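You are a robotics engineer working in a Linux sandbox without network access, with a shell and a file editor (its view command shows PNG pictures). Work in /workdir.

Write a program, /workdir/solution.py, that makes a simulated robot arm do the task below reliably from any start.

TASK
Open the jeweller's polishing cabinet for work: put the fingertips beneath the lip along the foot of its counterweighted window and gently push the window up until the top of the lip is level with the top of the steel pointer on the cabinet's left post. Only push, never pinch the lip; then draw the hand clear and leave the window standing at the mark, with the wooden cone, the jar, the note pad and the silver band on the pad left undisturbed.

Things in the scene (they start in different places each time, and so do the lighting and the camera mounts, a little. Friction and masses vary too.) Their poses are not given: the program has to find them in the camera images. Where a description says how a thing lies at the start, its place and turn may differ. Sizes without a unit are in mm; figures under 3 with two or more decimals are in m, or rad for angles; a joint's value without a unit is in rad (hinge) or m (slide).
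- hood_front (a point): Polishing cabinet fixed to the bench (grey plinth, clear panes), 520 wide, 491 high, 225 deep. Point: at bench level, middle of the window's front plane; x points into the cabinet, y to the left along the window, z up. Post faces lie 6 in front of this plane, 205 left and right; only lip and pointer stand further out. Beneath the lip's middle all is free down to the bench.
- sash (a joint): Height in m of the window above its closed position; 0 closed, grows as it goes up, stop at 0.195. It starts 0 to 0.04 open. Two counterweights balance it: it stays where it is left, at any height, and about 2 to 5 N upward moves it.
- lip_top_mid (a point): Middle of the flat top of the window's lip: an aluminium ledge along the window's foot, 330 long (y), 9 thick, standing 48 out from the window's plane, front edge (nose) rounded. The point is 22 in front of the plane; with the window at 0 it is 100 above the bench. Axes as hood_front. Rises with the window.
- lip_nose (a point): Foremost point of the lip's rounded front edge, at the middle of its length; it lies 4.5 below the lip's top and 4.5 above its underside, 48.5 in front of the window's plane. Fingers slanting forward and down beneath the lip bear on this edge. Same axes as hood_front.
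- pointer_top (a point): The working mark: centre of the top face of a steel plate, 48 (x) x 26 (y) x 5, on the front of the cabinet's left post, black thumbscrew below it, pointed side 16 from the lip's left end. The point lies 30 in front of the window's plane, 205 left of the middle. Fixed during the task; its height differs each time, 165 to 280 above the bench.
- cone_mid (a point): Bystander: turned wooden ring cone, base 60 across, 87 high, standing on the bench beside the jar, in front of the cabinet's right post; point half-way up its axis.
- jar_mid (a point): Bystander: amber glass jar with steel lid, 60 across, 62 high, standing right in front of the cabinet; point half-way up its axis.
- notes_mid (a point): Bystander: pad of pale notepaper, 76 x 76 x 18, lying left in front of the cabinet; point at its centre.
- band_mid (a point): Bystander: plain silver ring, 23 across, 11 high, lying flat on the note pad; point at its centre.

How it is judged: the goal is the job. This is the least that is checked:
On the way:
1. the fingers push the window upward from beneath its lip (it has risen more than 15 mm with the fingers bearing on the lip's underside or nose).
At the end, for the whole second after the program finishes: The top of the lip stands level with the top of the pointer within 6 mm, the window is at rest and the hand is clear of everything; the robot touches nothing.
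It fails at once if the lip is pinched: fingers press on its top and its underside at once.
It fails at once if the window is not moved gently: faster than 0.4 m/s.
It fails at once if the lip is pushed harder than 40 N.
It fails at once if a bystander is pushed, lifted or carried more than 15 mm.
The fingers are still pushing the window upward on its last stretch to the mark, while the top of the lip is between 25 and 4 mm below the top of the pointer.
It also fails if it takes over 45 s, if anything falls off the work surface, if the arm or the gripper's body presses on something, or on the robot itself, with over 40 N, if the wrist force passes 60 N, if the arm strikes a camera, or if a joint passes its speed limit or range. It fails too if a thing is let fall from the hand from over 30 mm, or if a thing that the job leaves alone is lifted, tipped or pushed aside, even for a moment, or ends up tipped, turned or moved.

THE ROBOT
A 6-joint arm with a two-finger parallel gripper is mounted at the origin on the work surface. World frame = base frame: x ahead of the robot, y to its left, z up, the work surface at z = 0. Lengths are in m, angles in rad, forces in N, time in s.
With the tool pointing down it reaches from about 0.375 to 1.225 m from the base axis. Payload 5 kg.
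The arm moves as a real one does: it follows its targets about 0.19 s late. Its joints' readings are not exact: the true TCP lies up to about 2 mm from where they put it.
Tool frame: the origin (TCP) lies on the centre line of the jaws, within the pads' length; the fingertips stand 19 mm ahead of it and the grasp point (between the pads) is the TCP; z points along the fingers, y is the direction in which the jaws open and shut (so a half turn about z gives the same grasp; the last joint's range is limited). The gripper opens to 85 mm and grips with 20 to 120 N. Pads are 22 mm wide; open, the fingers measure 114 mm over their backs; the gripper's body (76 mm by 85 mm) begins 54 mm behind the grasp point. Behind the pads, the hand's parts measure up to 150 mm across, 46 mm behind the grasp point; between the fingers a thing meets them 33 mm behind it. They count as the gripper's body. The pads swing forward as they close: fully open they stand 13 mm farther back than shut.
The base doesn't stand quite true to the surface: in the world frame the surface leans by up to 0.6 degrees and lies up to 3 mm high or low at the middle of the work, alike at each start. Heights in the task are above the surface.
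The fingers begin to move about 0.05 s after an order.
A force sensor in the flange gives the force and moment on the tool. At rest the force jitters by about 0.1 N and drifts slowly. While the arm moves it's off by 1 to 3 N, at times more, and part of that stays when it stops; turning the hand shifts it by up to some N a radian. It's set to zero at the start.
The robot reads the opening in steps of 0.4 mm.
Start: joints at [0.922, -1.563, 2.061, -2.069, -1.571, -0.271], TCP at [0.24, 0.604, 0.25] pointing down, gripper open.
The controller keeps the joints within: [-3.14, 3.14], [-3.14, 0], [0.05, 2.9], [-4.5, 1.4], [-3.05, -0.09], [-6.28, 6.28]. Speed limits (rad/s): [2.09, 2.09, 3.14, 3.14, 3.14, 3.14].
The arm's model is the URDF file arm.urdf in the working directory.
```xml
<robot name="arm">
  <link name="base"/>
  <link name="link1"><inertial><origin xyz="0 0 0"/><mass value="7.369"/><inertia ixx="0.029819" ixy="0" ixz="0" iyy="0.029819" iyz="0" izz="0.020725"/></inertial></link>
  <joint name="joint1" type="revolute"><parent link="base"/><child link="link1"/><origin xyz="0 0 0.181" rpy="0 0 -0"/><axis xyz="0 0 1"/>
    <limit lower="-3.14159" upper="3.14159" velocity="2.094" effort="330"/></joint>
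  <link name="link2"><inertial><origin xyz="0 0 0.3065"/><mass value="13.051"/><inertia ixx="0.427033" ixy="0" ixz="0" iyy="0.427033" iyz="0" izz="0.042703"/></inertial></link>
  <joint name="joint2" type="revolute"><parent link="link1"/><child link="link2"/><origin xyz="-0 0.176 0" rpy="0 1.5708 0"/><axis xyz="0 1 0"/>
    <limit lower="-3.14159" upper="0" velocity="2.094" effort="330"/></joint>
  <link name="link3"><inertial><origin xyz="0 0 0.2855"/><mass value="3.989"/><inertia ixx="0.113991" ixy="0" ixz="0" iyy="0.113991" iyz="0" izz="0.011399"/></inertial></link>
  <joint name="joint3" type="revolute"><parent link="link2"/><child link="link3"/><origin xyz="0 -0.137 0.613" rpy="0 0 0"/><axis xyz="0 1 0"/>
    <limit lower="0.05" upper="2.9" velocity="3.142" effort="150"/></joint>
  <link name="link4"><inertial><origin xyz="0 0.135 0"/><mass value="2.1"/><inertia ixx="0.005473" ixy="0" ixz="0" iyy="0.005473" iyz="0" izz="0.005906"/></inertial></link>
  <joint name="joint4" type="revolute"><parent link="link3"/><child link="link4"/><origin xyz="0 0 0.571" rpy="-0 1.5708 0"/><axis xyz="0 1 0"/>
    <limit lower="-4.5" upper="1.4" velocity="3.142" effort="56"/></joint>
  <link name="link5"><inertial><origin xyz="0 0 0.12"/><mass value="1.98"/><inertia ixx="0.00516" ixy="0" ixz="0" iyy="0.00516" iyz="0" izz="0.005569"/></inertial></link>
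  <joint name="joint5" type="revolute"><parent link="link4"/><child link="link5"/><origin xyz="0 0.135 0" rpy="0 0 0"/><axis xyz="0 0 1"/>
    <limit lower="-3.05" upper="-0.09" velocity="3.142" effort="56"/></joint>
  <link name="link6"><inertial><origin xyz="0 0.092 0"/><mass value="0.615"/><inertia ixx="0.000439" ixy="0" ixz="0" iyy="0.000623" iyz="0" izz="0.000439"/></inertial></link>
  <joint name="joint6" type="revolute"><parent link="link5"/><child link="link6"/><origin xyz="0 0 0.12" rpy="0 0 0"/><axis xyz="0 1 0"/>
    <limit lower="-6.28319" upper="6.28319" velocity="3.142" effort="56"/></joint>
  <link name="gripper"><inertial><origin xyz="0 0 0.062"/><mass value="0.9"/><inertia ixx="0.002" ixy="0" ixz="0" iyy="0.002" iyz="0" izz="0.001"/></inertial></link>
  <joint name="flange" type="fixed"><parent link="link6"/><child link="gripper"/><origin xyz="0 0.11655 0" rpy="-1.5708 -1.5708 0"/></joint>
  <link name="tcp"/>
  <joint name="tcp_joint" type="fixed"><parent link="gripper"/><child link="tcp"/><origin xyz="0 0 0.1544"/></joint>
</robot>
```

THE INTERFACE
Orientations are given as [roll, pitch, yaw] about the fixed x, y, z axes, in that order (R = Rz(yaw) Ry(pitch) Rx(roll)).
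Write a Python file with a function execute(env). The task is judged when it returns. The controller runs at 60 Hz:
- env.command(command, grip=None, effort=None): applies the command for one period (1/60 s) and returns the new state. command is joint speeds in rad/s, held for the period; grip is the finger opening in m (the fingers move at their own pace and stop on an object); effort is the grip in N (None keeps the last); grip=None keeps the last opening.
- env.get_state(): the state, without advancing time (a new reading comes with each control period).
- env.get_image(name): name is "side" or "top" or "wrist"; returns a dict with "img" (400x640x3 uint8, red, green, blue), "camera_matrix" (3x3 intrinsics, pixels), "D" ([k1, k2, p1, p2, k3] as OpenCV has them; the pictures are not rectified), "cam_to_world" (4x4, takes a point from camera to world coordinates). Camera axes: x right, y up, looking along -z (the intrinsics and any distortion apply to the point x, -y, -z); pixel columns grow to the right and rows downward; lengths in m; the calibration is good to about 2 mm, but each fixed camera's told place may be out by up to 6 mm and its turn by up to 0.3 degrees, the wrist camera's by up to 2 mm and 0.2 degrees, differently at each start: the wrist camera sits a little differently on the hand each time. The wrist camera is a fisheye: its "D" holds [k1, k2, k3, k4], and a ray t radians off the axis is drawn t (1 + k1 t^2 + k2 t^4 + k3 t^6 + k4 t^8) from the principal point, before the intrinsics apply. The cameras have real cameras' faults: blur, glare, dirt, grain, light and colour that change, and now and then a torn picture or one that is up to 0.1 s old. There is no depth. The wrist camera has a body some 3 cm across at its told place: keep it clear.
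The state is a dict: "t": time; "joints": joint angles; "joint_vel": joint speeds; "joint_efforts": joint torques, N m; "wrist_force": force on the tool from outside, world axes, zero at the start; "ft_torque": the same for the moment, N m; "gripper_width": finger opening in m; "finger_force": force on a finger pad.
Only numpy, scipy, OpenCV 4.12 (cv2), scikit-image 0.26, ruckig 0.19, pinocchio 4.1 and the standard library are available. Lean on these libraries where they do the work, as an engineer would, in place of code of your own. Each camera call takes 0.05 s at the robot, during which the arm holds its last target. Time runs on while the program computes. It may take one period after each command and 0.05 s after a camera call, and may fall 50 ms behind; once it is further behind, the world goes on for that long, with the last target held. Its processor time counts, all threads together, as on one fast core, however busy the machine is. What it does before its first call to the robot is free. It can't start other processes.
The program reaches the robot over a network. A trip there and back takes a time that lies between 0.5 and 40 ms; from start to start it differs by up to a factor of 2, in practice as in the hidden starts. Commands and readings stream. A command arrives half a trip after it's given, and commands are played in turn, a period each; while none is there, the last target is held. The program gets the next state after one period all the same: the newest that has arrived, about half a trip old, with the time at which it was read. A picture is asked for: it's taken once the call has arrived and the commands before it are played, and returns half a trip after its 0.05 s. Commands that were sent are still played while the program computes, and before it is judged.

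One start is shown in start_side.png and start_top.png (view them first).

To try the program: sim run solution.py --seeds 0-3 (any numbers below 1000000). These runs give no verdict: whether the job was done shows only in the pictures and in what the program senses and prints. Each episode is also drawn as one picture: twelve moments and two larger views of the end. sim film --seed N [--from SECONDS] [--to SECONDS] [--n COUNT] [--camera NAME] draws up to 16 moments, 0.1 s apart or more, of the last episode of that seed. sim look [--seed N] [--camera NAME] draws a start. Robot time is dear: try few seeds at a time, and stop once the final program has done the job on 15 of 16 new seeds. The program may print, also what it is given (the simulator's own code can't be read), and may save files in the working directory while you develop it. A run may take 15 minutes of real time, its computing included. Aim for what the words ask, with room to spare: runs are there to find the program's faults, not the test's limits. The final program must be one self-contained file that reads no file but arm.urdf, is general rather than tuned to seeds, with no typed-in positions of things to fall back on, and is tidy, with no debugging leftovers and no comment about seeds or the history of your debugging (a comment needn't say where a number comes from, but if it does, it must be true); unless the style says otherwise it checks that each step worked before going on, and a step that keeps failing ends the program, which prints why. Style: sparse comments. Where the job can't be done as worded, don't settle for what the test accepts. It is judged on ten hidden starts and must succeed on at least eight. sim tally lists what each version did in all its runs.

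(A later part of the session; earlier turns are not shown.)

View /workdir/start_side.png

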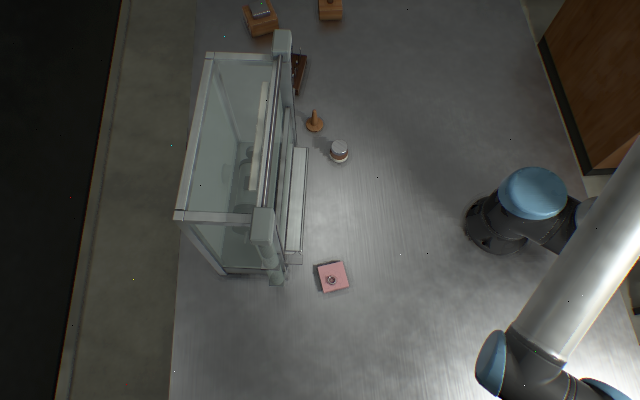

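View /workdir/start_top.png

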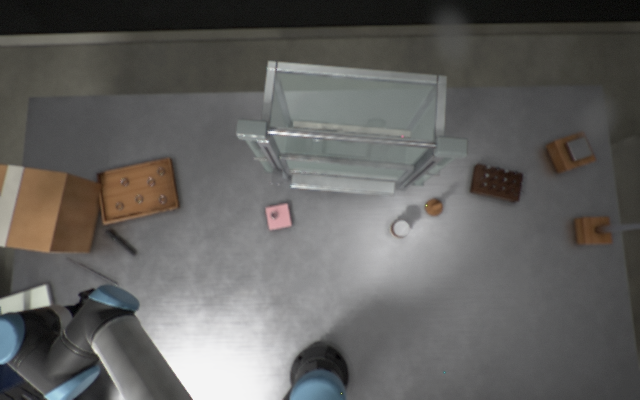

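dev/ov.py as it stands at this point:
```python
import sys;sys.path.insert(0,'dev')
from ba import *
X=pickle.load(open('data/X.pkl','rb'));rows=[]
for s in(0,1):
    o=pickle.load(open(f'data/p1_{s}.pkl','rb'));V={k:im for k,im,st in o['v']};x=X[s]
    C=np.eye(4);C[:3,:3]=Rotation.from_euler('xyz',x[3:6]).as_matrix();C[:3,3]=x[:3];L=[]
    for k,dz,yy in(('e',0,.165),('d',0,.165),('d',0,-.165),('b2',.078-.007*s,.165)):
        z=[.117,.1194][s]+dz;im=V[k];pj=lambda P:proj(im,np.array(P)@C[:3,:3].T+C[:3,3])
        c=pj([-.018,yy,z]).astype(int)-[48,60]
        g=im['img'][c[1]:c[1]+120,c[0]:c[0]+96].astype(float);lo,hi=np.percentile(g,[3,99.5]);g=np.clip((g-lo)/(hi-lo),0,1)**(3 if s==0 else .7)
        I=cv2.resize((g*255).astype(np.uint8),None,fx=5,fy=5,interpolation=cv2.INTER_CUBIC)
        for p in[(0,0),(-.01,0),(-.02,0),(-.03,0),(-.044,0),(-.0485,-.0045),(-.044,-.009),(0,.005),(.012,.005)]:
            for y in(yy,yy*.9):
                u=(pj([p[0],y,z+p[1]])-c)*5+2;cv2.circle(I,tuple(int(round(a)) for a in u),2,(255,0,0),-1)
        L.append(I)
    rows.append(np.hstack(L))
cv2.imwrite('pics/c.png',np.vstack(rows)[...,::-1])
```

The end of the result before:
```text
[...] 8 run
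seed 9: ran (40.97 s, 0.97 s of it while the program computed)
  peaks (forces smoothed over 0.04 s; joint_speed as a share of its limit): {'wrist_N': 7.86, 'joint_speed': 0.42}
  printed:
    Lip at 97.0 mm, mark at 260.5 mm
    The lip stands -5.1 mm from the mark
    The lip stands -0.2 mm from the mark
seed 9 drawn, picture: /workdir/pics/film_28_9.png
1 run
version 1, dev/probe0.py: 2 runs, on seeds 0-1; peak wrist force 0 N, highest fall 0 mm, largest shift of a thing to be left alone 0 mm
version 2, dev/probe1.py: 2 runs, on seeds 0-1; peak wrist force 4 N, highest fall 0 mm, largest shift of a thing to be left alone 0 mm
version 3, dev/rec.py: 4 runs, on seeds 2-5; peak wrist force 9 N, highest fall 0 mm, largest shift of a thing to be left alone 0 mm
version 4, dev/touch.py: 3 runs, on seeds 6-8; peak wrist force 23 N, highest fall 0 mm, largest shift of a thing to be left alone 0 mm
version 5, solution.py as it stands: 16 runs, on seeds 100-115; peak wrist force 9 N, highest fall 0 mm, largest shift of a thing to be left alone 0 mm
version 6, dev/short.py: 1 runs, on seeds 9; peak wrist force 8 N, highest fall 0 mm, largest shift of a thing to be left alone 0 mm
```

```bash
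cd /workdir; python - <<'E'
import cv2,glob,numpy as np
L=[]
for s in range(100,116):
    I=cv2.imread(glob.glob(f'pics/film_*_{s}.png')[0])[675:1000,170:600].copy();L.append(cv2.putText(I,str(s),(5,20),0,.7,(0,255,255),2))
cv2.imwrite('pics/c.png',np.vstack([np.hstack(L[i:i+4]) for i in range(0,16,4)]))
E
```

View /workdir/pics/c.png

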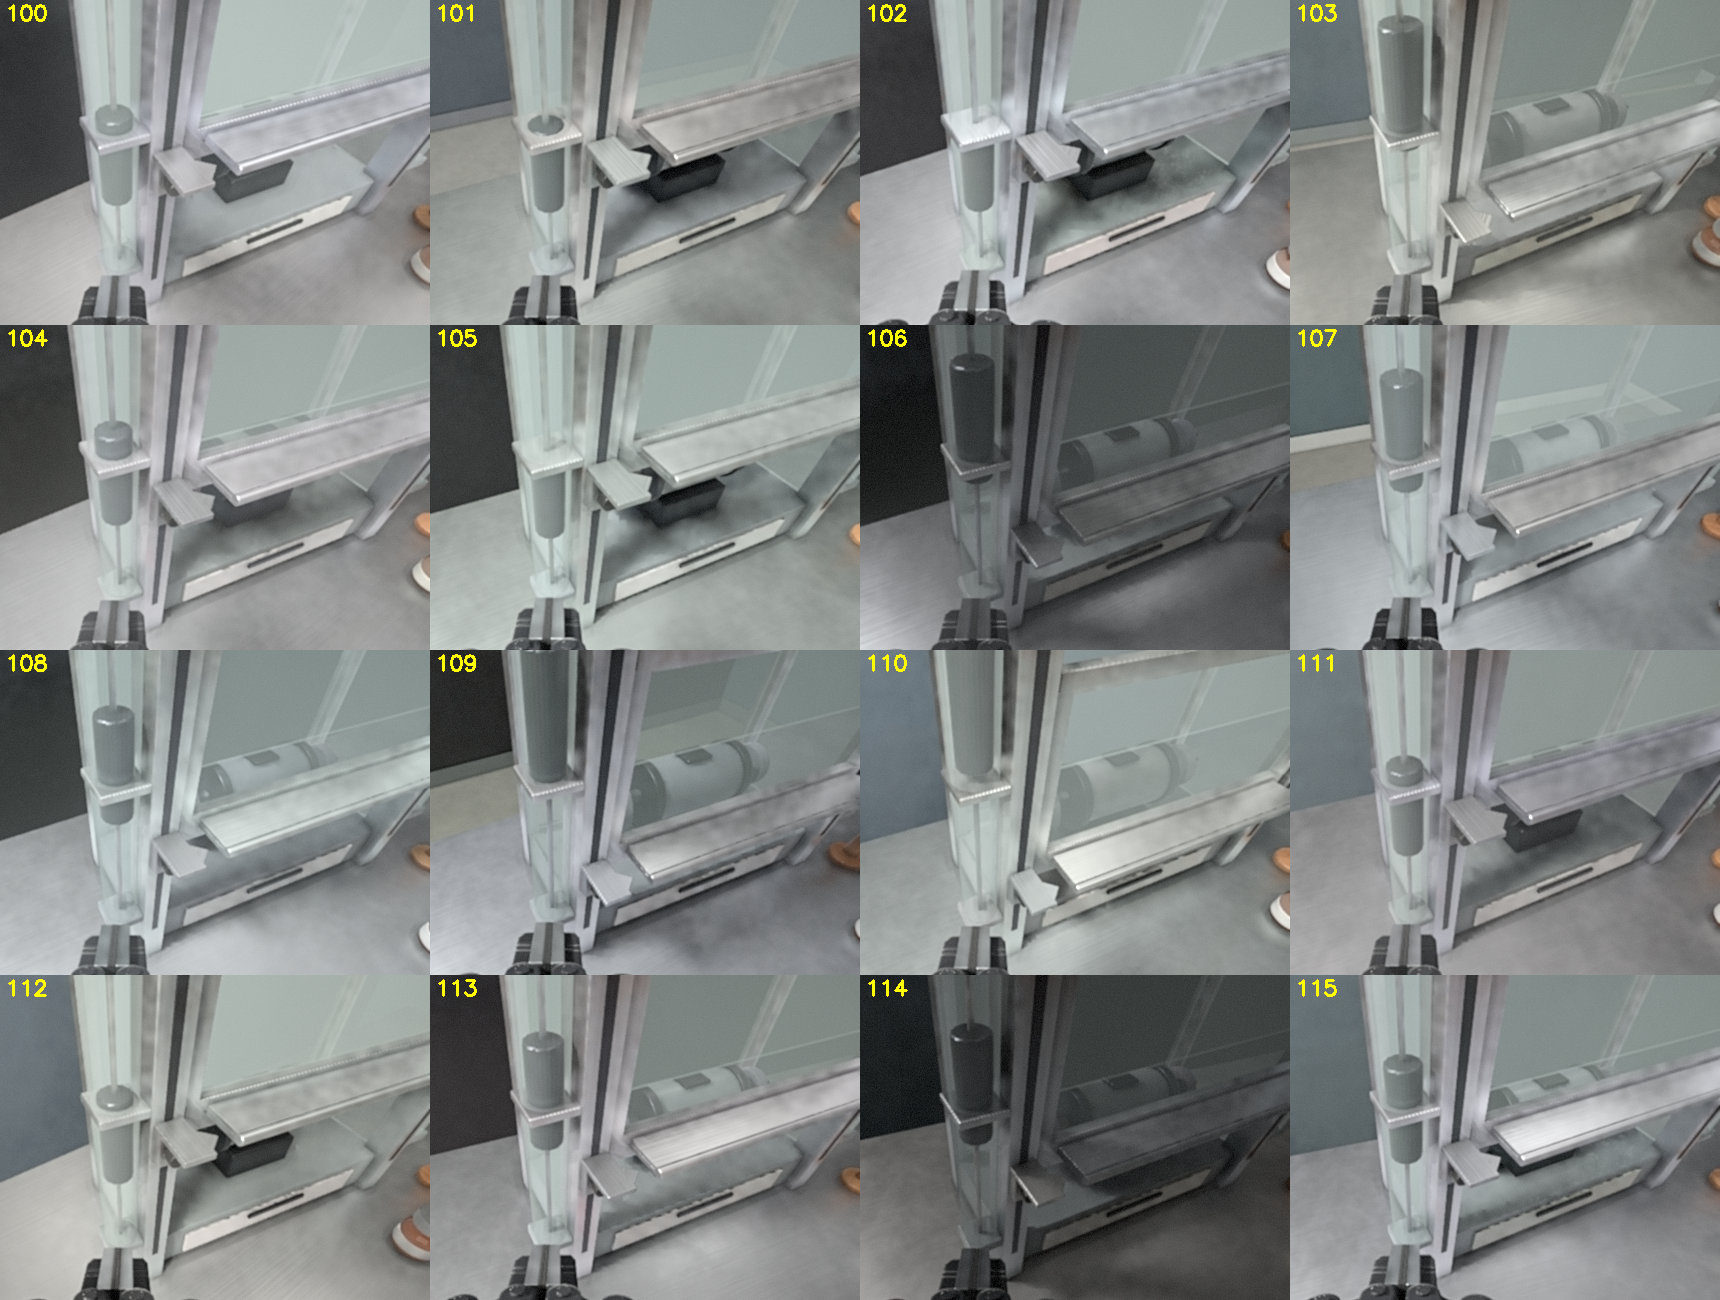

